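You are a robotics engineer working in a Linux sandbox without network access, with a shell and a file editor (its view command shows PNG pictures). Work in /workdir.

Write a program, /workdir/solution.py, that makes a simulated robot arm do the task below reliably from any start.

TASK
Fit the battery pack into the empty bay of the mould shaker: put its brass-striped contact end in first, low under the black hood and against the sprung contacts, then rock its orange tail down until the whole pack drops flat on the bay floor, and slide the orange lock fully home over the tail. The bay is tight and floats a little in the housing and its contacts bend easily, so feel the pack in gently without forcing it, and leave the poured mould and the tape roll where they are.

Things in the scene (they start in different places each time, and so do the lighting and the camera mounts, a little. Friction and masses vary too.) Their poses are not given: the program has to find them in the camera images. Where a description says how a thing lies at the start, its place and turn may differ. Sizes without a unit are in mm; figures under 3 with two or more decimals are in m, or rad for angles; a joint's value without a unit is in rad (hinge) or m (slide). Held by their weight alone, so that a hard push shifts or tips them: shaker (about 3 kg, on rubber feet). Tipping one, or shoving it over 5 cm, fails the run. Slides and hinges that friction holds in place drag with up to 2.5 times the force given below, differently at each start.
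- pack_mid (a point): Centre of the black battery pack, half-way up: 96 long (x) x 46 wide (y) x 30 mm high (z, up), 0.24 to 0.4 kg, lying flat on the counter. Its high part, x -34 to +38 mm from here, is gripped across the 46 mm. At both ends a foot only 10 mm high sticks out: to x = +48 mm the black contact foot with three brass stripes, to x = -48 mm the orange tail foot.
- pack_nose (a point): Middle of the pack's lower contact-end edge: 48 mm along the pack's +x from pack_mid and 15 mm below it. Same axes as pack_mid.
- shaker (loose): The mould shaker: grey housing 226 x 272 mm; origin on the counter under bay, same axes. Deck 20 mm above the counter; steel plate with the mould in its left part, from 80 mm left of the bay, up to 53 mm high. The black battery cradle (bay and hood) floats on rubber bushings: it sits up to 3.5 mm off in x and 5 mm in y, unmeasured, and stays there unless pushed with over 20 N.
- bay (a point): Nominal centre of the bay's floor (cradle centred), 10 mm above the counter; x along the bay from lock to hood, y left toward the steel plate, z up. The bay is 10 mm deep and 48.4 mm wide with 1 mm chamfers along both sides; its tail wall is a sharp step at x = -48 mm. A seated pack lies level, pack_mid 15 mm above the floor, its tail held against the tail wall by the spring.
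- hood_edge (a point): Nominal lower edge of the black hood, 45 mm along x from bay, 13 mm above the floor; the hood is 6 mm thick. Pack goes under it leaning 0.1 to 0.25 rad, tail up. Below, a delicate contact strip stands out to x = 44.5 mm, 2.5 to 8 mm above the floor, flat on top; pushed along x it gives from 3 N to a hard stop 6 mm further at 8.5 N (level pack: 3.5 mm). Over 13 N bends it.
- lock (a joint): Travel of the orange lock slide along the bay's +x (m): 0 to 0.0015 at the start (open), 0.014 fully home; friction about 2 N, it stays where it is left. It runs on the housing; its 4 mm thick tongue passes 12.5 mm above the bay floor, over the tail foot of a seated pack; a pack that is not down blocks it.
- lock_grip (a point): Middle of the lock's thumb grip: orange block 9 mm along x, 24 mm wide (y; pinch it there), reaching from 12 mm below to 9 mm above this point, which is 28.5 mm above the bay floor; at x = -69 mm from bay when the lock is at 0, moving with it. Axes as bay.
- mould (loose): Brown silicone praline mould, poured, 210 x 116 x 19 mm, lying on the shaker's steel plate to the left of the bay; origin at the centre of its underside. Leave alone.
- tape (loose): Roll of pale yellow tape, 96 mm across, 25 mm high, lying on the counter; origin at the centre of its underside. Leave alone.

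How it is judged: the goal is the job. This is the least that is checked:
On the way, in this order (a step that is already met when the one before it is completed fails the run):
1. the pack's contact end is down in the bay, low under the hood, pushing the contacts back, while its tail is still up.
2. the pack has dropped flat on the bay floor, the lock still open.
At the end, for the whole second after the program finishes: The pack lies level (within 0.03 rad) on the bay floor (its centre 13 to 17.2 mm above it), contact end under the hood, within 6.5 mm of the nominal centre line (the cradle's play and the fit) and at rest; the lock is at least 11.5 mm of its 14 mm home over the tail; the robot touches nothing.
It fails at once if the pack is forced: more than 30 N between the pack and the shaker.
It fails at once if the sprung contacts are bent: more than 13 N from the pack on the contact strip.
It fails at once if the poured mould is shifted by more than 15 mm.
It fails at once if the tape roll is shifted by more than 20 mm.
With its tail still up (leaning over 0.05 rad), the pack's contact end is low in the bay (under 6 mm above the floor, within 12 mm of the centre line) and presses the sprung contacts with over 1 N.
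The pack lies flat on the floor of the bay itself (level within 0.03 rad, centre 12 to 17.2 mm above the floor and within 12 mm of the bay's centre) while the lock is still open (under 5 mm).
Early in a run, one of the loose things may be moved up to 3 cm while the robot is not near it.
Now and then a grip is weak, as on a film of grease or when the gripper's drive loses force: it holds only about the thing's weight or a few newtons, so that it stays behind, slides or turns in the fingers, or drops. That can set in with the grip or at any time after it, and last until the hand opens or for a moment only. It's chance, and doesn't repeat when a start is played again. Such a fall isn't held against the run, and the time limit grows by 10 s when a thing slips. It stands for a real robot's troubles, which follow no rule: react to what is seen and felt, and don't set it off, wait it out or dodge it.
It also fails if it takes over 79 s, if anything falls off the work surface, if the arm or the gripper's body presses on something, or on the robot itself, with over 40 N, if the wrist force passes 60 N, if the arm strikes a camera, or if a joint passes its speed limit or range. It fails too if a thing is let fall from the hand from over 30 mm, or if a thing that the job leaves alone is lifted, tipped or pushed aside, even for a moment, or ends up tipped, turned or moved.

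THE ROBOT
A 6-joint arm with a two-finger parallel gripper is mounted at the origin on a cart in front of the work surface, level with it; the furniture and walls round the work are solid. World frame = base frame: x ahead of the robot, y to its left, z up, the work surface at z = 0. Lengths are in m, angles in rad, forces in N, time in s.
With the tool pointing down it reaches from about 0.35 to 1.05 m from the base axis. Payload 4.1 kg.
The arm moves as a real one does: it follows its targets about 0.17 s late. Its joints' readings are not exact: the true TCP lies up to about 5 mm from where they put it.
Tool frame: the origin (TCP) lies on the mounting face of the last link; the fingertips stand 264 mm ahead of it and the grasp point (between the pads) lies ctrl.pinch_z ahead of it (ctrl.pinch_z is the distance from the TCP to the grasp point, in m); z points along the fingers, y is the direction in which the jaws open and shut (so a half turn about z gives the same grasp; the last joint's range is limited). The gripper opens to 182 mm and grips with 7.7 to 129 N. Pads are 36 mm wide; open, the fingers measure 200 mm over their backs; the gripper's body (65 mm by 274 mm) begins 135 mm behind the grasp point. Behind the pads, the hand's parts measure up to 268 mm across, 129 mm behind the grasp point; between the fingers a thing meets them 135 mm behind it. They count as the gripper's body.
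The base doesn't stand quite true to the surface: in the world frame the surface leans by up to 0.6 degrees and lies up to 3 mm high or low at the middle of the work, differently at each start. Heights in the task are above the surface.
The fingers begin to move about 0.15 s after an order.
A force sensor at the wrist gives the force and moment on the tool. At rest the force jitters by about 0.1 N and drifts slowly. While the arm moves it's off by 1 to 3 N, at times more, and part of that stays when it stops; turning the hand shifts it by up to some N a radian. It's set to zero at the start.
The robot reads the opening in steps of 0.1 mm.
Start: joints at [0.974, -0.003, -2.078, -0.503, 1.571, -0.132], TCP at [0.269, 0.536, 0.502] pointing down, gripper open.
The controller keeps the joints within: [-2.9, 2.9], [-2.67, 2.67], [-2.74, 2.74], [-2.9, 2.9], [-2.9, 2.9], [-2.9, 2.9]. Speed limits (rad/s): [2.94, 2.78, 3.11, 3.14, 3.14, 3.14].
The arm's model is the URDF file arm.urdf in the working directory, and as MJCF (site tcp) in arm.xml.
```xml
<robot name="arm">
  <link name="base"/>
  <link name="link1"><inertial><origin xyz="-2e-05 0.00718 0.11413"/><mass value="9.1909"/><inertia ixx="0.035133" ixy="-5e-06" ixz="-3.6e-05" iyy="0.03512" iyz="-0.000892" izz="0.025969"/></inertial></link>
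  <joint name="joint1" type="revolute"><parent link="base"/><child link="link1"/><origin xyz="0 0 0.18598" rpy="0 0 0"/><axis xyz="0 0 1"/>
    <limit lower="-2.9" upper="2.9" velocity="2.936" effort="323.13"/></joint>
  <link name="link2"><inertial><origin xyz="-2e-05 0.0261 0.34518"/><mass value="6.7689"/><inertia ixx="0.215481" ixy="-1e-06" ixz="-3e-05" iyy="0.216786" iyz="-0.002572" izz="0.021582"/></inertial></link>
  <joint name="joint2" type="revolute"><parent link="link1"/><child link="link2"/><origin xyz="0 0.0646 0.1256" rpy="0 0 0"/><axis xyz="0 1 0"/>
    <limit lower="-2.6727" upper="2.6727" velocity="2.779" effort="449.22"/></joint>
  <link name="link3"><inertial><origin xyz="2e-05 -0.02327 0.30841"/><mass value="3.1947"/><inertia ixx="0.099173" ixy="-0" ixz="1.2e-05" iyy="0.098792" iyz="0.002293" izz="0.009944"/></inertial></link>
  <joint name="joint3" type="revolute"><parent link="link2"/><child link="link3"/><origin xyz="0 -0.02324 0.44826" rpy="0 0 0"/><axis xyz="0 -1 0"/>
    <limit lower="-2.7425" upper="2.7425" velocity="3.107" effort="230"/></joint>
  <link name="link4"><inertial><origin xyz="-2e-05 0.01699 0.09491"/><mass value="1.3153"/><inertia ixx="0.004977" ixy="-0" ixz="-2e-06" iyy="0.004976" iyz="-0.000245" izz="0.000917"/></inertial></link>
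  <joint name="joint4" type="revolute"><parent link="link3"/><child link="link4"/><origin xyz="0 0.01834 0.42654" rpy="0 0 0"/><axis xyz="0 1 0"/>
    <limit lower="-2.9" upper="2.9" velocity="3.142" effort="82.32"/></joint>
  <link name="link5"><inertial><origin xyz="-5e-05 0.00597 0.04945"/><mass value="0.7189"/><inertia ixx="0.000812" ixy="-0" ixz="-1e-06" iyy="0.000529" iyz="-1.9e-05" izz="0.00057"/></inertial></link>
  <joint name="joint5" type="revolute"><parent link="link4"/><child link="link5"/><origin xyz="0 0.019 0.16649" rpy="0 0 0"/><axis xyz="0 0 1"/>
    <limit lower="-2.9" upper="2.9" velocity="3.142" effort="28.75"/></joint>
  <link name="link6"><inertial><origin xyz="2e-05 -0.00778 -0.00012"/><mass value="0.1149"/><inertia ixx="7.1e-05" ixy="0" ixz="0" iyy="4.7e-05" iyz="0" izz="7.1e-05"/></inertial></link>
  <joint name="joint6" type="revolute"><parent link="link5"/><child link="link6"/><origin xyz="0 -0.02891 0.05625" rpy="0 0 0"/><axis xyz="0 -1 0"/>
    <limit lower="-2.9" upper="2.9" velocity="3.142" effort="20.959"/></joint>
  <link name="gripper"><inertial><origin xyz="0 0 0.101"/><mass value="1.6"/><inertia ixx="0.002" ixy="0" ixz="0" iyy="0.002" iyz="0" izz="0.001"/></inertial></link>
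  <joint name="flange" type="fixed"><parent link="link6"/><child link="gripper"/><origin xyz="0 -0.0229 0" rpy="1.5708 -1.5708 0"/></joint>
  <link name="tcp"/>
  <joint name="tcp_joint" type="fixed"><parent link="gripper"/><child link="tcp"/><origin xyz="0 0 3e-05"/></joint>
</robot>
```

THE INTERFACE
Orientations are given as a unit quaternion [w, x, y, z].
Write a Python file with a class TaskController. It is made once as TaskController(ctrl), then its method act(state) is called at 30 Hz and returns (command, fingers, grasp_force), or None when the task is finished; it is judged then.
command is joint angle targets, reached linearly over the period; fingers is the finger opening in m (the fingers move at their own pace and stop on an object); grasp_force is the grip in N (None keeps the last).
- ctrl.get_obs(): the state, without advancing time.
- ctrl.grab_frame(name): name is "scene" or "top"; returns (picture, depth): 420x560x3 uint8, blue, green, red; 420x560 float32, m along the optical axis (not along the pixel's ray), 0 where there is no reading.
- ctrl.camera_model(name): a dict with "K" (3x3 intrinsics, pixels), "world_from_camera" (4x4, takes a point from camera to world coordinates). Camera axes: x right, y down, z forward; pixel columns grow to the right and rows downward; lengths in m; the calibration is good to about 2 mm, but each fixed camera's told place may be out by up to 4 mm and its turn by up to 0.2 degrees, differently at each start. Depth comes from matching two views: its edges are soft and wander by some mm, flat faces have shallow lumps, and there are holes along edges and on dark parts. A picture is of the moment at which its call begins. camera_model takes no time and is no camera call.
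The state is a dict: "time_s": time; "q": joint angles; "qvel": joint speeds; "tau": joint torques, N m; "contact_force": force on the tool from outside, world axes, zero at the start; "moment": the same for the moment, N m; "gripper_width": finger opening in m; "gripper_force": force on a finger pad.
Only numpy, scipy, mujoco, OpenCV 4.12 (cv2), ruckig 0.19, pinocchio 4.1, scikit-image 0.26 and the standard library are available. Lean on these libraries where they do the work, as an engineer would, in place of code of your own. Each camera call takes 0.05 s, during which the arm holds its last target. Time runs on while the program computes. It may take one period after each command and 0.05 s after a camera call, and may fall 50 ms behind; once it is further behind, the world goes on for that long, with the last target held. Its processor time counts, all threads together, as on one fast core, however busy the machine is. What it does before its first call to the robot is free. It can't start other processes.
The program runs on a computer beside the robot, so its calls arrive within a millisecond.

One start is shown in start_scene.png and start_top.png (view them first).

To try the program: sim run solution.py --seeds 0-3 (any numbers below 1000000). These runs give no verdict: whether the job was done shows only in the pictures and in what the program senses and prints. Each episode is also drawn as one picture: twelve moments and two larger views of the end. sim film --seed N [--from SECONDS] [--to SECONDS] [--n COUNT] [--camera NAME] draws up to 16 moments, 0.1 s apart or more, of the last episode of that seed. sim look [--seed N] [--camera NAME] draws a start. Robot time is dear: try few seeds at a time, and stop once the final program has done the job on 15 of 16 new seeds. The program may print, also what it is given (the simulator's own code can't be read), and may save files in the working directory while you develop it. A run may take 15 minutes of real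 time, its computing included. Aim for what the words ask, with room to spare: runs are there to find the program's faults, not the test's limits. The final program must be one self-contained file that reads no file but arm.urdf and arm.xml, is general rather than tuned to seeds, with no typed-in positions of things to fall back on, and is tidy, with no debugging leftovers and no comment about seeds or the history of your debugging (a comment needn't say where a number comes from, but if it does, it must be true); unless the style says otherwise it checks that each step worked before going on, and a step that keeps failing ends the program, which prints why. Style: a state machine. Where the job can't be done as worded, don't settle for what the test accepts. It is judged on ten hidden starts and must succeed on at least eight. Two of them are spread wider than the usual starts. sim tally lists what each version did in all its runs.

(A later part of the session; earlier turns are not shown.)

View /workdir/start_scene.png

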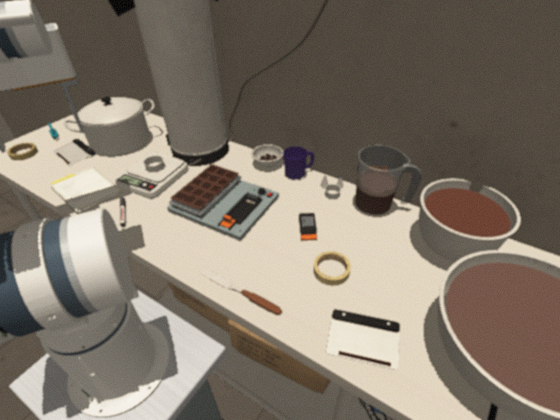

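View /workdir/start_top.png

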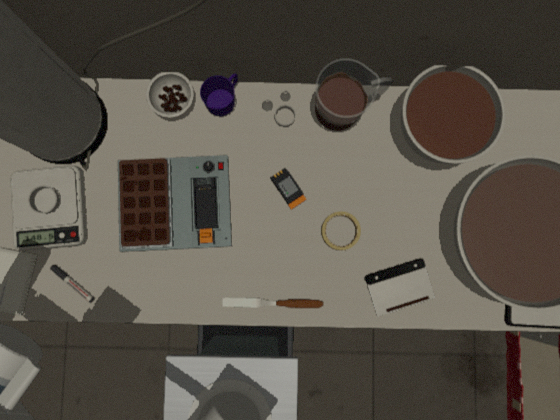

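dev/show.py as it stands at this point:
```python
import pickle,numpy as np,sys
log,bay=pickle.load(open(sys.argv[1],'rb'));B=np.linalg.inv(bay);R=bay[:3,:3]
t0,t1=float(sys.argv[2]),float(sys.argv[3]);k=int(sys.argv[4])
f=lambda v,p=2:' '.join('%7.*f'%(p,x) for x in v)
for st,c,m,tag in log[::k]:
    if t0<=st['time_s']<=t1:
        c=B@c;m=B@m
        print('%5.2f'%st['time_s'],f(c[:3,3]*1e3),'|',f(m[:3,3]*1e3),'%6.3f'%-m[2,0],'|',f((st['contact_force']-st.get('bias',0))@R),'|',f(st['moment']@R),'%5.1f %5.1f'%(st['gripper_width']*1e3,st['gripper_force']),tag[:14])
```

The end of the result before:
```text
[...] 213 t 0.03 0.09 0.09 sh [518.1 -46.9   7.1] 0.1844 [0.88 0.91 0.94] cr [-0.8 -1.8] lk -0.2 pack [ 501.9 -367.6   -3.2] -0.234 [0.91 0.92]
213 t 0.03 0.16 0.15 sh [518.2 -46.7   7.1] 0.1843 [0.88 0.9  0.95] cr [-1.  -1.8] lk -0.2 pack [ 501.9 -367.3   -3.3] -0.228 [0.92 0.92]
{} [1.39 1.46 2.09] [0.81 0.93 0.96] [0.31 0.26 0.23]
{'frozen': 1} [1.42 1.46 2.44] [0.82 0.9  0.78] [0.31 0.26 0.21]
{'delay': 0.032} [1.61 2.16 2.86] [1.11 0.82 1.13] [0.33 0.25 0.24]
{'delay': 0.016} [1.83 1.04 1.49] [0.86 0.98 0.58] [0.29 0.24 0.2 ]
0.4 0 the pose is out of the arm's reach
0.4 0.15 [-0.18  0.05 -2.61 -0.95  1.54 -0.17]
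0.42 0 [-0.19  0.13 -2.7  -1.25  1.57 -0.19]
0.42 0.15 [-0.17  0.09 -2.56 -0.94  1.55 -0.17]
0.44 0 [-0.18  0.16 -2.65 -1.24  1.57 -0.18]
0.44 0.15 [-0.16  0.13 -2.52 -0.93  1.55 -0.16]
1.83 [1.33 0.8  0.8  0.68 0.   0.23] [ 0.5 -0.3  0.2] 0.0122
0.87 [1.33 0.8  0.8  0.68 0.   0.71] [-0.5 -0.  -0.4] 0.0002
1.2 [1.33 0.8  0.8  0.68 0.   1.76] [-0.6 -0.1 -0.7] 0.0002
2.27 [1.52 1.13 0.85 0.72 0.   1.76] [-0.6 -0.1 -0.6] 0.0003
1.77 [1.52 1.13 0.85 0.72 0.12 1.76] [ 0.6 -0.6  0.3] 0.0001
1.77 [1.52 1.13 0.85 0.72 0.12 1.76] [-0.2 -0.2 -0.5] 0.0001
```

```bash
cd /workdir; sim run dev/logged.py --seeds 0
```

```text
seed 0: ran (48.23 s, 0.62 s of it while the program computed)
  peaks (forces smoothed over 0.04 s; joint_speed as a share of its limit): {'wrist_N': 19.38, 'joint_speed': 0.48}
  printed:
       shaker [491.1  13.8  14.4] -0.1739 lock 0.6
       spot red [-1.7  0.2 -1.3]
       spot orange [-2.7 -1.9 -3.5]
       spot red [ 0.2 -0.1  0.1]
       feel 5.5 [-0.  0. -1.] [ 0.16  0.46 -1.97]
       feel 7.8 [0.2 1.  0. ] [-0.04 12.54  1.65]
       feel 9.8 [-0.2 -1.  -0. ] [  0.22 -18.32   1.69]
       feel 13.0 [-1.   0.2  0. ] [-34.18  -3.28   1.64]
       spot orange [ 5.  -9.3 -1. ]
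    15.6 s, grasp: the pack has moved
       pack in bay [ 183.6 -175.7   -9.9] [-0.001 -0.     0.022]
       shaker [491.1  14.   14.4] -0.1738 lock 0.6
       spot red [-1.6 -0.  -1.4]
       spot orange [-2.9 -1.9 -3.6]
       spot orange [-0.   0.6  0.3]
       spot orange [-0.9  5.1  2.2]
       spot orange [ 0.2 -3.4 -1.8]
       spot red [ 0.7 -0.5  0.3]
       correct [-0.   -0.   -0.19] y 0.00
       correct [1.01 0.   0.  ] y 0.00
       feel 38.2 [-0.  0. -1.] [-17.98   0.03  29.93]
       pack in bay [47.4 -0.3 -1. ] [-0.033  0.038 -0.015]
       shaker [491.1  14.   14.4] -0.174 lock 13.8
    The pack is seated and the lock is home.
       feel_bay 0.0 [ 7  8 16] | grasp 14.3 [2 2 2] | look 15.6 [7 7 4] | grasp 18.6 [6 5 3] | carry 22.7 [2 3 4] | land 25.1 [1 1 4] | press_contacts 29.1 [6 1 1] | rock 31.1 [7 2 6] | release 34.7 [ 8  1 10] | check_seated 35.1 [11  1 19] | close_lock 38.9 [ 9  4 10] | verify 44.0 [5 4 3] | end 46.6 [3 3 1] id 400673
       camerr [-4.6 -2.1 -2. ] cradle [-0.8 -1.8]
seed 0 drawn, picture: /workdir/pics/film_9_0.png
1 run
```

```bash
cd /workdir; python dev/show.py data/run_400673.pkl 27.5 44.2 3 | cut -c1-150
```

View /workdir/pics/film_9_0.png

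```text
27.50   38.47   -0.03    4.82 |   38.68   -0.15    5.45  0.218 |    0.22    0.41    0.04 |   -0.09   -0.64   -0.01  45.8  70.0 land
27.60   38.47   -0.03    4.17 |   38.96   -0.15    4.93  0.217 |    0.81    0.09    0.59 |   -0.09   -0.73   -0.01  45.8  70.0 land
27.70   38.47   -0.03    3.50 |   38.00   -0.18    3.73  0.219 |   -0.29   -0.05   -0.68 |   -0.10   -0.60   -0.02  45.8  70.0 land
27.80   38.47   -0.03    3.00 |   38.38   -0.17    3.27  0.218 |    0.20    0.21   -0.06 |   -0.09   -0.66   -0.01  45.8  70.0 land
27.90   38.47   -0.03    2.60 |   38.53   -0.18    2.90  0.218 |    0.02   -0.16   -0.21 |   -0.09   -0.64   -0.02  45.8  70.0 land
28.00   38.47   -0.03    2.20 |   38.77   -0.16    2.67  0.217 |    0.03    0.07   -0.07 |   -0.09   -0.65   -0.01  45.8  70.0 land
28.10   38.47   -0.03    1.81 |   38.96   -0.16    2.39  0.217 |    0.17    0.03   -0.01 |   -0.09   -0.64   -0.01  45.8  70.0 land
28.20   38.47   -0.03    1.44 |   38.75   -0.17    1.88  0.217 |   -0.05    0.01   -0.24 |   -0.09   -0.67   -0.01  45.8  70.0 land
28.30   38.47   -0.03    1.04 |   38.10   -0.19    1.12  0.218 |   -0.04    0.29   -0.08 |   -0.09   -0.65   -0.01  45.8  70.0 land
28.40   38.47   -0.03    0.64 |   38.31   -0.19    0.83  0.218 |    0.08    0.03   -0.03 |   -0.09   -0.65   -0.01  45.8  70.0 land
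28.50   38.47   -0.03    0.24 |   38.51   -0.18    0.55  0.218 |    0.07   -0.24   -0.21 |   -0.08   -0.65   -0.02  45.8  70.0 land
28.60   38.47   -0.03   -0.16 |   38.69   -0.18    0.26  0.218 |    0.44    0.17   -0.34 |   -0.09   -0.66   -0.02  45.8  70.0 land
28.70   38.47   -0.03   -0.54 |   38.89   -0.18   -0.03  0.217 |    0.13    0.08    0.63 |   -0.10   -0.59   -0.02  45.8  70.0 land
28.80   38.47   -0.03    0.77 |   39.13   -0.17   -0.03  0.217 |   -0.13    0.16    2.16 |   -0.10   -0.46   -0.01  45.8  70.0 land
28.90   38.47   -0.03    0.77 |   38.87   -0.17    0.53  0.217 |    0.22    0.07    1.34 |   -0.05   -0.63   -0.03  45.8  70.0 land
29.00   38.47   -0.03    0.77 |   38.54   -0.19    0.71  0.218 |    0.63   -0.00    0.08 |   -0.11   -0.67   -0.01  45.8  70.0 land
29.10   38.64   -0.03    0.77 |   38.54   -0.18    0.71  0.218 |    0.11    0.04   -0.01 |   -0.10   -0.66   -0.02  45.8  70.0 press_contacts
29.20   39.14   -0.03    0.77 |   38.62   -0.18    0.74  0.218 |   -0.62   -0.32   -0.62 |   -0.09   -0.54   -0.02  45.8  70.0 press_contacts
29.30   39.64   -0.03    0.77 |   39.21   -0.17    0.70  0.218 |    0.24   -0.10   -0.21 |   -0.10   -0.68   -0.01  45.8  70.0 press_contacts
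29.40   40.14   -0.03    0.77 |   39.30   -0.16    0.53  0.219 |   -0.03   -0.12   -0.14 |   -0.09   -0.64   -0.02  45.8  70.0 press_contacts
29.50   40.64   -0.03    0.77 |   40.03   -0.14    0.78  0.218 |   -0.09    0.52   -0.04 |   -0.09   -0.66   -0.02  45.8  70.0 press_contacts
29.60   41.14   -0.03    0.77 |   40.72   -0.13    0.87  0.218 |   -0.19    0.13   -0.50 |   -0.09   -0.64   -0.02  45.8  70.0 press_contacts
29.70   41.64   -0.03    0.77 |   41.37   -0.11    0.91  0.217 |    0.33    0.08   -0.78 |   -0.10   -0.65   -0.02  45.8  70.0 press_contacts
29.80   42.14   -0.03    0.77 |   41.88   -0.10    0.86  0.218 |    0.46    0.21    0.34 |   -0.09   -0.73   -0.02  45.8  70.0 press_contacts
29.90   42.64   -0.03    0.77 |   41.96   -0.10    0.61  0.219 |    0.01    0.41   -0.65 |   -0.08   -0.64   -0.02  45.8  70.0 press_contacts
30.00   43.14   -0.03    0.77 |   42.59   -0.08    0.67  0.218 |   -0.03    0.20   -0.58 |   -0.09   -0.64   -0.02  45.8  70.0 press_contacts
30.10   43.64   -0.03    0.77 |   43.23   -0.06    0.74  0.218 |    0.02   -0.12    0.06 |   -0.09   -0.64   -0.01  45.8  70.0 press_contacts
30.20   44.14   -0.03    0.77 |   43.79   -0.05    0.77  0.218 |   -2.05    0.05   -0.21 |   -0.10    0.02   -0.03  45.8  70.0 press_contacts
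30.30   44.64   -0.03    0.77 |   43.77   -0.05    0.49  0.219 |   -2.06    0.12    0.53 |   -0.09    0.03   -0.03  45.8  70.0 press_contacts
30.40   44.03   -0.03    0.77 |   43.11   -0.04    0.41  0.219 |   -2.91    0.15    1.12 |   -0.10    0.32   -0.03  45.8  70.0 press_contacts
30.50   44.43   -0.03    0.77 |   43.48   -0.03    0.41  0.219 |   -3.27    0.07    0.99 |   -0.12    0.43   -0.03  45.8  70.0 press_contacts
30.60   44.83   -0.03    0.77 |   43.90   -0.02    0.42  0.219 |   -3.54   -0.32    1.06 |   -0.15    0.51   -0.03  45.8  70.0 press_contacts
30.70   45.23   -0.03    0.77 |   44.32   -0.02    0.42  0.219 |   -4.32   -0.02    0.82 |   -0.17    0.63   -0.02  45.8  70.0 press_contacts
30.80   45.63   -0.03    0.77 |   44.74   -0.00    0.43  0.219 |   -4.59   -0.22    0.52 |   -0.19    0.74   -0.01  45.8  70.0 press_contacts
30.90   46.03   -0.03    0.77 |   45.14    0.01    0.43  0.219 |   -4.85   -0.38    0.79 |   -0.21    0.84   -0.01  45.8  70.0 press_contacts
31.00   46.43   -0.03    0.77 |   45.54    0.01    0.43  0.219 |   -5.39   -0.54    0.78 |   -0.23    0.94   -0.02  45.8  70.0 press_contacts
31.10   46.76   -0.03    0.77 |   45.92    0.02    0.42  0.219 |   -5.59   -0.54    0.98 |   -0.26    1.04   -0.01  45.8  70.0 rock
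31.20   47.06   -0.03    0.77 |   47.18    0.06    0.84  0.213 |   -5.61   -0.27    0.98 |   -0.20    1.22   -0.02  45.8  70.0 rock
31.30   47.36   -0.03    0.77 |   47.15    0.06    0.60  0.208 |   -6.24    0.12    1.74 |   -0.18    1.32   -0.02  45.8  70.0 rock
31.40   47.66   -0.03    0.77 |   47.32    0.07    0.63  0.201 |   -6.65   -0.36    1.50 |   -0.19    1.39   -0.03  45.8  70.0 rock
31.50   47.77   -0.03    0.77 |   47.47    0.07    0.50  0.196 |   -6.73   -0.11    2.19 |   -0.20    1.42   -0.03  45.8  70.0 rock
31.60   47.81   -0.03    0.77 |   47.54    0.07    0.59  0.190 |   -6.65   -0.54    1.56 |   -0.20    1.45   -0.03  45.8  70.0 rock
31.70   47.86   -0.03    0.77 |   47.55    0.07    0.53  0.184 |   -6.47   -0.13    1.80 |   -0.19    1.45   -0.03  45.8  70.0 rock
31.80   47.90   -0.03    0.77 |   47.63    0.02    0.53  0.178 |   -6.36   -0.08    1.87 |   -0.10    1.46   -0.02  45.8  70.0 rock
31.90   47.95   -0.02    0.77 |   47.71   -0.18    0.56  0.172 |   -6.71    1.63    1.09 |    0.37    1.49   -0.05  45.8  70.0 rock
32.00   47.99    0.04    0.77 |   47.76   -0.18    0.58  0.166 |   -6.50    1.63    1.22 |    0.36    1.51   -0.05  45.8  70.0 rock
32.10   48.04    0.11    0.77 |   47.82   -0.18    0.58  0.160 |   -6.63    1.63    1.04 |    0.36    1.52   -0.04  45.8  70.0 rock
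32.20   48.08    0.17    0.77 |   47.91   -0.17    0.61  0.154 |   -6.45    0.85    0.95 |    0.26    1.54   -0.03  45.8  70.0 rock
32.30   48.13    0.17    0.77 |   47.86    0.15    0.65  0.148 |   -6.15   -0.61    0.66 |   -0.27    1.54   -0.04  45.8  70.0 rock
32.40   48.17    0.17    0.77 |   47.92    0.14    0.72  0.142 |   -6.64    0.00    0.19 |   -0.21    1.56   -0.03  45.8  70.0 rock
32.50   48.21    0.17    0.77 |   47.97    0.09    0.81  0.136 |   -6.64    0.53   -0.08 |   -0.12    1.60   -0.04  45.8  70.0 rock
32.60   48.26    0.17    0.77 |   47.99    0.09    0.61  0.130 |   -6.59   -0.36    0.95 |   -0.13    1.59   -0.04  45.8  70.0 rock
32.70   48.30    0.17    0.77 |   48.10    0.09    0.69  0.124 |   -6.35   -0.05    0.35 |   -0.13    1.62   -0.04  45.8  70.0 rock
32.80   48.35    0.17    0.77 |   48.13    0.09    0.72  0.118 |   -6.65   -0.17   -0.02 |   -0.12    1.65   -0.04  45.8  70.0 rock
32.90   48.39    0.17    0.77 |   48.18    0.09    0.70  0.112 |   -6.74   -0.05    0.13 |   -0.13    1.67   -0.04  45.8  70.0 rock
33.00   48.43    0.17    0.77 |   48.24    0.09    0.69  0.106 |   -6.83   -0.20    0.40 |   -0.12    1.69   -0.04  45.8  70.0 rock
33.10   48.47    0.17    0.77 |   48.30   -0.10    0.67  0.100 |   -6.68    1.39    0.61 |    0.26    1.70   -0.03  45.8  70.0 rock
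33.20   48.47    0.23    0.77 |   48.36   -0.11    0.67  0.095 |   -6.39    1.55    0.25 |    0.33    1.71   -0.03  45.8  70.0 rock
33.30   48.47    0.25    0.77 |   48.34    0.10    0.67  0.089 |   -6.24   -0.42    0.29 |   -0.30    1.70   -0.05  45.8  70.0 rock
33.40   48.47    0.25    0.77 |   48.34    0.27    0.71  0.082 |   -6.46    0.12    0.61 |   -0.12    1.70   -0.04  45.8  70.0 rock
33.50   48.47    0.25    0.77 |   48.35    0.27    0.71  0.076 |   -6.38    0.31    0.72 |   -0.11    1.71   -0.05  45.8  70.0 rock
33.60   48.47    0.25    0.77 |   48.36    0.27    0.71  0.070 |   -6.03   -0.11    0.31 |   -0.11    1.71   -0.05  45.8  70.0 rock
33.70   48.47    0.25    0.77 |   48.44    0.27    0.75  0.063 |   -6.17    0.21    0.39 |   -0.10    1.75   -0.06  45.8  70.0 rock
33.80   48.47    0.25    0.77 |   48.37    0.27    0.69  0.055 |   -5.76   -0.01    0.77 |   -0.10    1.72   -0.06  45.8  70.0 rock
33.90   48.47    0.25    0.77 |   48.40    0.28    0.71  0.047 |   -5.90   -0.20    0.75 |   -0.10    1.73   -0.06  45.8  70.0 rock
34.00   48.47    0.26    0.77 |   48.41    0.05    0.71  0.039 |   -5.95    1.18    1.00 |    0.33    1.75   -0.02  45.8  70.0 rock
34.10   48.47    0.29    0.77 |   48.42   -0.02    0.71  0.031 |   -6.15    1.45    0.71 |    0.35    1.76   -0.01  45.8  70.0 rock
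34.20   48.47    0.31    0.77 |   48.44    0.05    0.71  0.023 |   -5.91    0.52    0.35 |    0.14    1.75   -0.03  45.8  70.0 rock
34.30   48.47    0.31    0.77 |   48.34    0.18    0.71  0.015 |   -6.14   -0.12    0.46 |   -0.14    1.76   -0.08  45.8  70.0 rock
34.40   48.47    0.31    0.77 |   48.37    0.20    0.72  0.007 |   -5.84   -0.35    0.43 |   -0.17    1.76   -0.08  45.8  70.0 rock
34.50   48.47    0.31    0.57 |   48.38    0.20    0.72 -0.001 |   -5.87   -0.17    1.16 |   -0.17    1.77   -0.08  45.8  70.0 rock
34.60   48.47    0.31    0.27 |   48.07    0.18    0.33 -0.003 |   -4.67   -0.16    4.90 |   -0.13    1.48   -0.08  45.8  70.0 rock
34.70   48.47    0.31   -0.03 |   48.40    0.19    0.22 -0.003 |   -7.07   -0.27    6.46 |   -0.19    2.23   -0.08  45.8  70.0 rock
34.80   48.47    0.31   -0.03 |   48.87    0.21    0.18 -0.003 |   -7.92   -0.08    8.21 |   -0.23    2.50   -0.09  45.8  70.0 release
34.90   48.47    0.31   -0.03 |   49.00    0.21    0.27 -0.003 |   -0.14    0.07    2.42 |   -0.11   -0.14   -0.03  46.6   0.0 release
35.00   48.47    0.31   -0.03 |   48.96    0.42    0.29 -0.003 |    0.33    0.21    2.90 |   -0.05   -0.12   -0.05  57.8   0.0 release
35.10    1.45    0.30   14.90 |    1.93    0.52   15.16 -0.003 |    0.73    0.09    3.29 |   -0.08   -0.12   -0.04  59.7   0.0 check_seated
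35.20    0.91    0.29   15.62 |    1.93    0.52   15.16 -0.003 |    0.28    0.17    2.86 |   -0.08   -0.11   -0.04  60.0   0.0 check_seated
35.30   -1.43    0.25   18.75 |    1.59    0.51   16.36 -0.004 |   -0.16   -0.13    3.02 |   -0.08   -0.13   -0.05  60.0   0.0 check_seated
35.40   -5.76    0.18   24.53 |   -1.16    0.45   20.08 -0.004 |    0.62    0.02    1.97 |   -0.09   -0.15   -0.04  60.0   0.0 check_seated
35.50  -10.78    0.09   31.24 |   -5.88    0.34   26.54 -0.004 |    0.26   -0.40    3.51 |   -0.09   -0.12   -0.04  60.0   0.0 check_seated
35.60  -15.12    0.02   37.04 |  -10.91    0.23   33.60 -0.004 |    0.03    0.08    2.98 |   -0.09   -0.08   -0.04  60.0   0.0 check_seated
35.70  -17.49   -0.03   40.20 |  -14.93    0.14   39.30 -0.004 |   -0.37   -0.09    3.25 |   -0.09   -0.05   -0.04  60.0   0.0 check_seated
35.80  -18.03   -0.04   40.94 |  -16.85    0.10   41.77 -0.004 |    0.26    0.06    3.25 |   -0.09   -0.07   -0.04  60.0   0.0 check_seated
35.90  -18.04   -0.04   40.95 |  -17.51    0.07   41.61 -0.002 |    0.19   -0.14    3.16 |   -0.09   -0.10   -0.04  60.0   0.0 check_seated
36.00  -18.04   -0.04   40.95 |  -17.79    0.06   41.22 -0.001 |    0.45   -0.07    3.46 |   -0.09   -0.12   -0.05  60.0   0.0 check_seated
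36.10  -18.04   -0.04   40.95 |  -18.07    0.05   40.84 -0.000 |    0.41   -0.04    3.26 |   -0.08   -0.11   -0.04  54.5   0.0 check_seated
36.20  -18.04   -0.04   40.95 |  -18.07    0.05   40.85 -0.000 |    0.53   -0.16    3.31 |   -0.08   -0.12   -0.05  32.9   0.0 check_seated
36.30  -18.04   -0.04   40.95 |  -18.07    0.05   40.84 -0.000 |    0.37    0.18    3.08 |   -0.08   -0.12   -0.04   8.8   0.0 check_seated
36.40  -18.04   -0.04   40.95 |  -18.06    0.05   40.85 -0.000 |    0.57    0.11    3.04 |   -0.08   -0.11   -0.04   1.1   0.0 check_seated
36.50  -18.04   -0.04   40.95 |  -18.07    0.05   40.84 -0.000 |    0.41    0.23    3.16 |   -0.08   -0.11   -0.04   0.4   0.0 check_seated
36.60  -18.04   -0.04   40.95 |  -18.07    0.05   40.84 -0.000 |    0.41    0.23    3.07 |   -0.08   -0.11   -0.04   0.4   0.0 check_seated
36.70  -18.04   -0.04   40.95 |  -18.07    0.05   40.84 -0.000 |    0.33    0.08    3.26 |   -0.08   -0.10   -0.04   0.4   0.0 check_seated
36.80  -18.04   -0.04   40.42 |  -18.07    0.05   40.84 -0.000 |    0.01    0.01    0.00 |   -0.08   -0.11   -0.05   0.4   0.0 check_seated
36.90  -18.04   -0.04   39.62 |  -17.53    0.07   40.73 -0.002 |    0.64   -0.07    0.58 |   -0.08   -0.17   -0.04   0.4   0.0 check_seated
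37.00  -18.04   -0.04   38.82 |  -17.77    0.06   39.48 -0.001 |    0.49    0.07    0.00 |   -0.08   -0.11   -0.05   0.4   0.0 check_seated
37.10  -18.04   -0.04   38.02 |  -18.67    0.02   38.21  0.001 |    0.06   -0.38   -0.15 |   -0.09   -0.07   -0.04   0.4   0.0 check_seated
37.20  -18.04   -0.04   37.22 |  -18.30    0.03   37.69  0.000 |    0.28   -0.59   -0.03 |   -0.09   -0.11   -0.05   0.4   0.0 check_seated
37.30  -18.04   -0.04   36.42 |  -17.97    0.03   37.08 -0.000 |    0.26   -0.41   -0.07 |   -0.09   -0.11   -0.04   0.4   0.0 check_seated
37.40  -18.04   -0.04   35.62 |  -17.68    0.04   36.42 -0.001 |    0.27   -0.21    0.04 |   -0.08   -0.12   -0.04   0.4   0.0 check_seated
37.50  -18.04   -0.04   34.82 |  -18.39    0.01   35.21  0.000 |    0.17   -0.69   -0.35 |   -0.10   -0.09   -0.04   0.4   0.0 check_seated
37.60  -18.04   -0.04   34.02 |  -18.39    0.01   34.40  0.000 |   -0.15   -0.11   -0.44 |   -0.09   -0.12   -0.04   0.4   0.0 check_seated
37.70  -18.04   -0.04   33.22 |  -18.10    0.02   33.77 -0.000 |    0.06   -0.40   -0.06 |   -0.09   -0.12   -0.04   0.4   0.0 check_seated
37.80  -18.04   -0.04   32.42 |  -17.81    0.02   33.15 -0.001 |   -0.20   -0.06   -0.03 |   -0.08   -0.11   -0.03   0.4   0.0 check_seated
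37.90  -18.04   -0.04   31.62 |  -17.61    0.02   32.47 -0.001 |    0.20   -0.44    1.13 |   -0.10   -0.16   -0.04   0.4   0.0 check_seated
38.00  -18.04   -0.04   30.82 |  -18.58   -0.01   31.14  0.000 |   -0.16    0.16   -0.40 |   -0.09   -0.06   -0.04   0.4   0.0 check_seated
38.10  -18.04   -0.04   30.02 |  -18.30   -0.01   30.50 -0.000 |    0.08   -0.14    0.53 |   -0.08   -0.11   -0.04   0.4   0.0 check_seated
38.20  -18.04   -0.04   29.89 |  -18.02   -0.01   29.88 -0.000 |   -7.84   -1.00   12.67 |   -0.32    2.25   -0.05   0.4   6.2 check_seated
38.30  -18.04   -0.04   30.51 |  -17.67    0.01   30.04 -0.002 |   -5.99   -0.39    6.48 |   -0.25    1.70   -0.05   0.4   3.2 check_seated
38.40  -18.04   -0.04   33.12 |  -18.64   -0.03   30.21  0.001 |    0.17   -0.63   -0.19 |   -0.10   -0.14   -0.05   0.4   0.0 check_seated
38.50  -18.04   -0.04   37.34 |  -18.45   -0.00   33.46  0.001 |    0.23   -0.23    0.21 |   -0.08   -0.15   -0.03   0.4   0.0 check_seated
38.60  -18.04   -0.04   41.58 |  -18.37    0.03   38.07  0.000 |   -0.50   -0.12   -0.88 |   -0.09   -0.10   -0.04   0.4   0.0 check_seated
38.70  -18.04   -0.03   44.27 |  -18.34    0.06   42.32 -0.000 |    0.58   -0.04   -0.31 |   -0.08   -0.12   -0.04   0.4   0.0 check_seated
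38.80  -18.04   -0.03   44.94 |  -17.97    0.08   44.93 -0.001 |    0.33   -0.01    0.29 |   -0.08   -0.11   -0.04   0.4   0.0 check_seated
38.90  -18.07   -0.03   44.95 |  -18.04    0.08   45.15 -0.001 |    0.12   -0.17   -0.15 |   -0.09   -0.11   -0.05   0.4   0.0 close_lock
39.00  -19.35    0.01   45.01 |  -18.02    0.08   45.16 -0.001 |    0.36   -0.22    0.50 |   -0.08   -0.17   -0.04   0.4   0.0 close_lock
39.10  -25.02    0.20   45.25 |  -20.48   -0.01   44.53  0.006 |    0.14    0.42   -0.06 |   -0.08   -0.17   -0.04   5.9   0.0 close_lock
39.20  -36.16    0.56   45.73 |  -27.67    0.33   44.53  0.025 |   -0.45    0.49   -1.14 |   -0.06   -0.22   -0.04  27.5   0.0 close_lock
39.30  -49.89    1.02   46.32 |  -39.98    0.28   44.94  0.057 |   -0.10   -0.53   -0.69 |   -0.13   -0.22   -0.04  36.7   0.0 close_lock
39.40  -62.90    1.45   46.88 |  -53.09    1.35   46.53  0.091 |   -0.05   -0.76    0.37 |   -0.06   -0.28   -0.03  37.8   0.0 close_lock
39.50  -71.90    1.74   47.27 |  -65.52    1.48   47.40  0.123 |   -1.35   -0.13   -0.78 |   -0.09   -0.27   -0.04  37.9   0.0 close_lock
39.60  -75.28    1.85   47.41 |  -73.25    1.80   47.86  0.142 |   -0.68    0.16   -0.39 |   -0.11   -0.29   -0.02  37.9   0.0 close_lock
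39.70  -75.68    1.87   47.43 |  -75.55    2.58   47.77  0.148 |    0.10    0.17   -0.43 |   -0.06   -0.36   -0.03  37.9   0.0 close_lock
39.80  -75.68    1.87   47.11 |  -75.65    2.53   47.71  0.149 |   -0.56    0.43   -0.66 |   -0.04   -0.36   -0.04  37.9   0.0 close_lock
39.90  -75.68    1.85   44.87 |  -75.42    2.02   47.06  0.149 |    0.58   -0.01   -0.20 |   -0.09   -0.40   -0.03  37.9   0.0 close_lock
40.00  -75.67    1.83   39.85 |  -75.47    2.01   44.31  0.149 |   -0.34    0.49   -0.47 |   -0.09   -0.35   -0.02  37.9   0.0 close_lock
40.10  -75.66    1.79   33.62 |  -75.07    1.99   38.93  0.148 |   -0.52   -0.44   -0.28 |   -0.09   -0.38   -0.03  37.9   0.0 close_lock
40.20  -75.65    1.76   28.09 |  -75.44    1.94   32.23  0.149 |    0.20   -0.03   -0.27 |   -0.10   -0.39   -0.03  37.9   0.0 close_lock
40.30  -75.64    1.75   25.08 |  -76.05    1.89   26.57  0.151 |   -0.69    0.65   -1.20 |   -0.09   -0.38   -0.03  37.9   0.0 close_lock
40.40  -75.64    1.75   24.44 |  -76.39    1.87   23.99  0.151 |   -0.13    0.08   -0.98 |   -0.08   -0.38   -0.02  37.9   0.0 close_lock
40.50  -75.64    1.75   24.43 |  -76.04    1.88   24.00  0.150 |    0.04    0.05   -0.44 |   -0.08   -0.38   -0.03  37.9   0.0 close_lock
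40.60  -75.64    1.75   24.43 |  -75.91    1.89   24.19  0.150 |   -0.19    0.37   -0.55 |   -0.08   -0.38   -0.04  37.9   0.0 close_lock
40.70  -75.64    1.75   24.43 |  -75.75    1.89   24.42  0.149 |   -0.13   -0.06   -0.53 |   -0.09   -0.37   -0.02  37.9   0.0 close_lock
40.80  -75.64    1.75   24.43 |  -75.75    1.89   24.43  0.149 |   -0.01   -0.11   -0.09 |   -0.08   -0.37   -0.03  37.9   0.0 close_lock
40.90  -75.64    1.75   24.43 |  -75.76    1.90   24.42  0.149 |    0.17    0.02    0.01 |   -0.08   -0.38   -0.02  37.9   0.0 close_lock
41.00  -75.64    1.75   24.43 |  -75.75    1.89   24.42  0.149 |   -0.10    0.16   -0.27 |   -0.09   -0.38   -0.03  36.6   0.0 close_lock
41.10  -75.64    1.75   24.43 |  -75.76    1.90   24.42  0.149 |   -0.12   -0.06    0.07 |   -0.09   -0.38   -0.03  34.1   0.0 close_lock
41.20  -75.64    1.75   24.43 |  -75.75    1.89   24.42  0.149 |    0.08    0.18   -0.14 |   -0.09   -0.37   -0.03  31.6   0.0 close_lock
41.30  -75.64    1.75   24.43 |  -75.75    1.90   24.43  0.149 |    0.04    0.13   -0.16 |   -0.09   -0.38   -0.02  29.2   0.0 close_lock
41.40  -75.64    1.75   24.43 |  -75.75    1.89   24.43  0.149 |    0.13   -0.21   -0.04 |   -0.08   -0.38   -0.03  26.7   0.0 close_lock
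41.50  -75.64    1.69   24.43 |  -75.75    1.13   24.41  0.149 |   -1.45   -3.82    0.01 |   -1.14   -0.01    0.08  24.2   1.9 close_lock
41.60  -75.64    1.37   24.43 |  -75.74    1.00   24.41  0.149 |   -1.47   -4.40    0.24 |   -1.35    0.05    0.08  23.7  20.0 close_lock
41.70  -75.64    1.09   24.43 |  -75.73    0.94   24.40  0.149 |   -2.88   -1.16    1.20 |   -0.39    0.49   -0.01  23.7  20.0 close_lock
41.80  -75.64    1.09   24.43 |  -75.66    0.91   24.40  0.149 |   -3.81   -0.06    1.76 |   -0.10    0.76   -0.05  23.7  20.0 close_lock
41.90  -75.24    1.09   24.43 |  -75.66    0.93   24.39  0.149 |   -3.87   -0.62    1.68 |   -0.18    0.76   -0.02  23.7  20.0 close_lock
42.00  -74.04    1.09   24.43 |  -75.63    0.94   24.33  0.149 |   -4.89   -0.49    5.19 |   -0.24    1.04   -0.00  23.7  20.0 close_lock
42.10  -72.84    1.06   24.43 |  -73.89    0.95   24.38  0.149 |   -3.89   -2.42    2.58 |   -0.75    0.82    0.02  23.7  20.0 close_lock
42.20  -71.64    0.87   24.43 |  -73.01    0.95   24.32  0.149 |   -3.68   -2.79    6.17 |   -0.96    0.92    0.04  23.7  20.0 close_lock
42.30  -70.44    0.63   24.43 |  -72.03    0.97   24.37  0.149 |   -3.74   -4.22    3.48 |   -1.19    0.90    0.05  23.7  20.0 close_lock
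42.40  -69.24    0.58   24.43 |  -70.51    0.84   24.29  0.150 |   -4.46    1.72    7.92 |    0.41    1.05   -0.09  23.7  20.0 close_lock
42.50  -68.04    0.73   24.43 |  -69.16    0.82   24.31  0.150 |   -4.36    2.23    7.03 |    0.64    0.99   -0.11  23.7  20.0 close_lock
42.60  -66.84    0.85   24.43 |  -67.85    0.85   24.36  0.150 |   -4.06    1.90    4.31 |    0.54    0.89   -0.06  23.7  20.0 close_lock
42.70  -65.64    0.99   24.43 |  -66.43    0.83   24.38  0.149 |   -3.63    2.50    3.15 |    0.58    0.84   -0.08  23.7  20.0 close_lock
42.80  -65.24    1.01   24.43 |  -65.27    0.87   24.37  0.149 |   -3.40    0.25    3.59 |   -0.04    0.82   -0.03  23.7  20.0 close_lock
42.90  -64.84    1.01   24.43 |  -65.08    0.87   24.36  0.149 |   -3.94    0.23    4.32 |   -0.09    0.86   -0.03  23.7  20.0 close_lock
43.00  -64.44    1.01   24.43 |  -64.65    0.88   24.44  0.149 |   -3.84   -0.28   -0.17 |   -0.18    0.73   -0.02  23.7  20.0 close_lock
43.10  -64.04    1.01   24.43 |  -64.37    0.88   24.35  0.149 |   -3.91   -0.85    5.03 |   -0.25    0.90   -0.01  23.7  20.0 close_lock
43.20  -63.64    1.01   24.43 |  -63.98    0.88   24.38  0.149 |   -4.12   -0.72    3.27 |   -0.34    0.85   -0.00  23.7  20.0 close_lock
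43.30  -63.24    1.00   24.43 |  -63.62    0.89   24.38  0.149 |   -3.89   -1.44    3.82 |   -0.41    0.84    0.00  23.7  20.0 close_lock
43.40  -62.84    0.97   24.43 |  -63.22    0.90   24.38  0.149 |   -3.79   -1.63    3.34 |   -0.50    0.85    0.01  23.7  20.0 close_lock
43.50  -62.44    0.92   24.43 |  -62.83    0.90   24.38  0.149 |   -3.86   -1.66    3.21 |   -0.58    0.85    0.02  23.7  20.0 close_lock
43.60  -62.50    0.86   24.43 |  -62.50    0.90   24.36  0.149 |   -6.93   -2.55    5.87 |   -0.81    1.68    0.02  23.7  20.0 close_lock
43.70  -62.50    0.86   24.43 |  -62.47    0.89   24.32  0.150 |   -9.04   -2.62    8.62 |   -0.86    2.36    0.03  23.7  20.0 close_lock
43.80  -62.50    0.86   24.43 |  -62.43    0.96   24.34  0.149 |   -0.62    0.31   -0.83 |   -0.06   -0.35   -0.02  29.2   0.0 close_lock
43.90  -62.50    0.86   24.43 |  -61.95    0.72   24.70  0.148 |   -0.50   -0.36   -0.53 |   -0.13   -0.34   -0.02  37.0   0.0 close_lock
44.00  -62.50    0.86   24.61 |  -62.36    0.70   24.49  0.149 |   -0.11   -0.40   -0.43 |   -0.10   -0.36   -0.03  37.8   0.0 verify
44.10  -62.51    0.87   27.15 |  -62.54    0.70   24.60  0.149 |    0.96   -0.33    0.12 |   -0.10   -0.47   -0.02  37.9   0.0 verify
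44.20  -62.52    0.92   35.32 |  -63.11    0.69   27.50  0.151 |    0.65    0.09   -1.04 |   -0.09   -0.43   -0.02  37.9   0.0 verify
```

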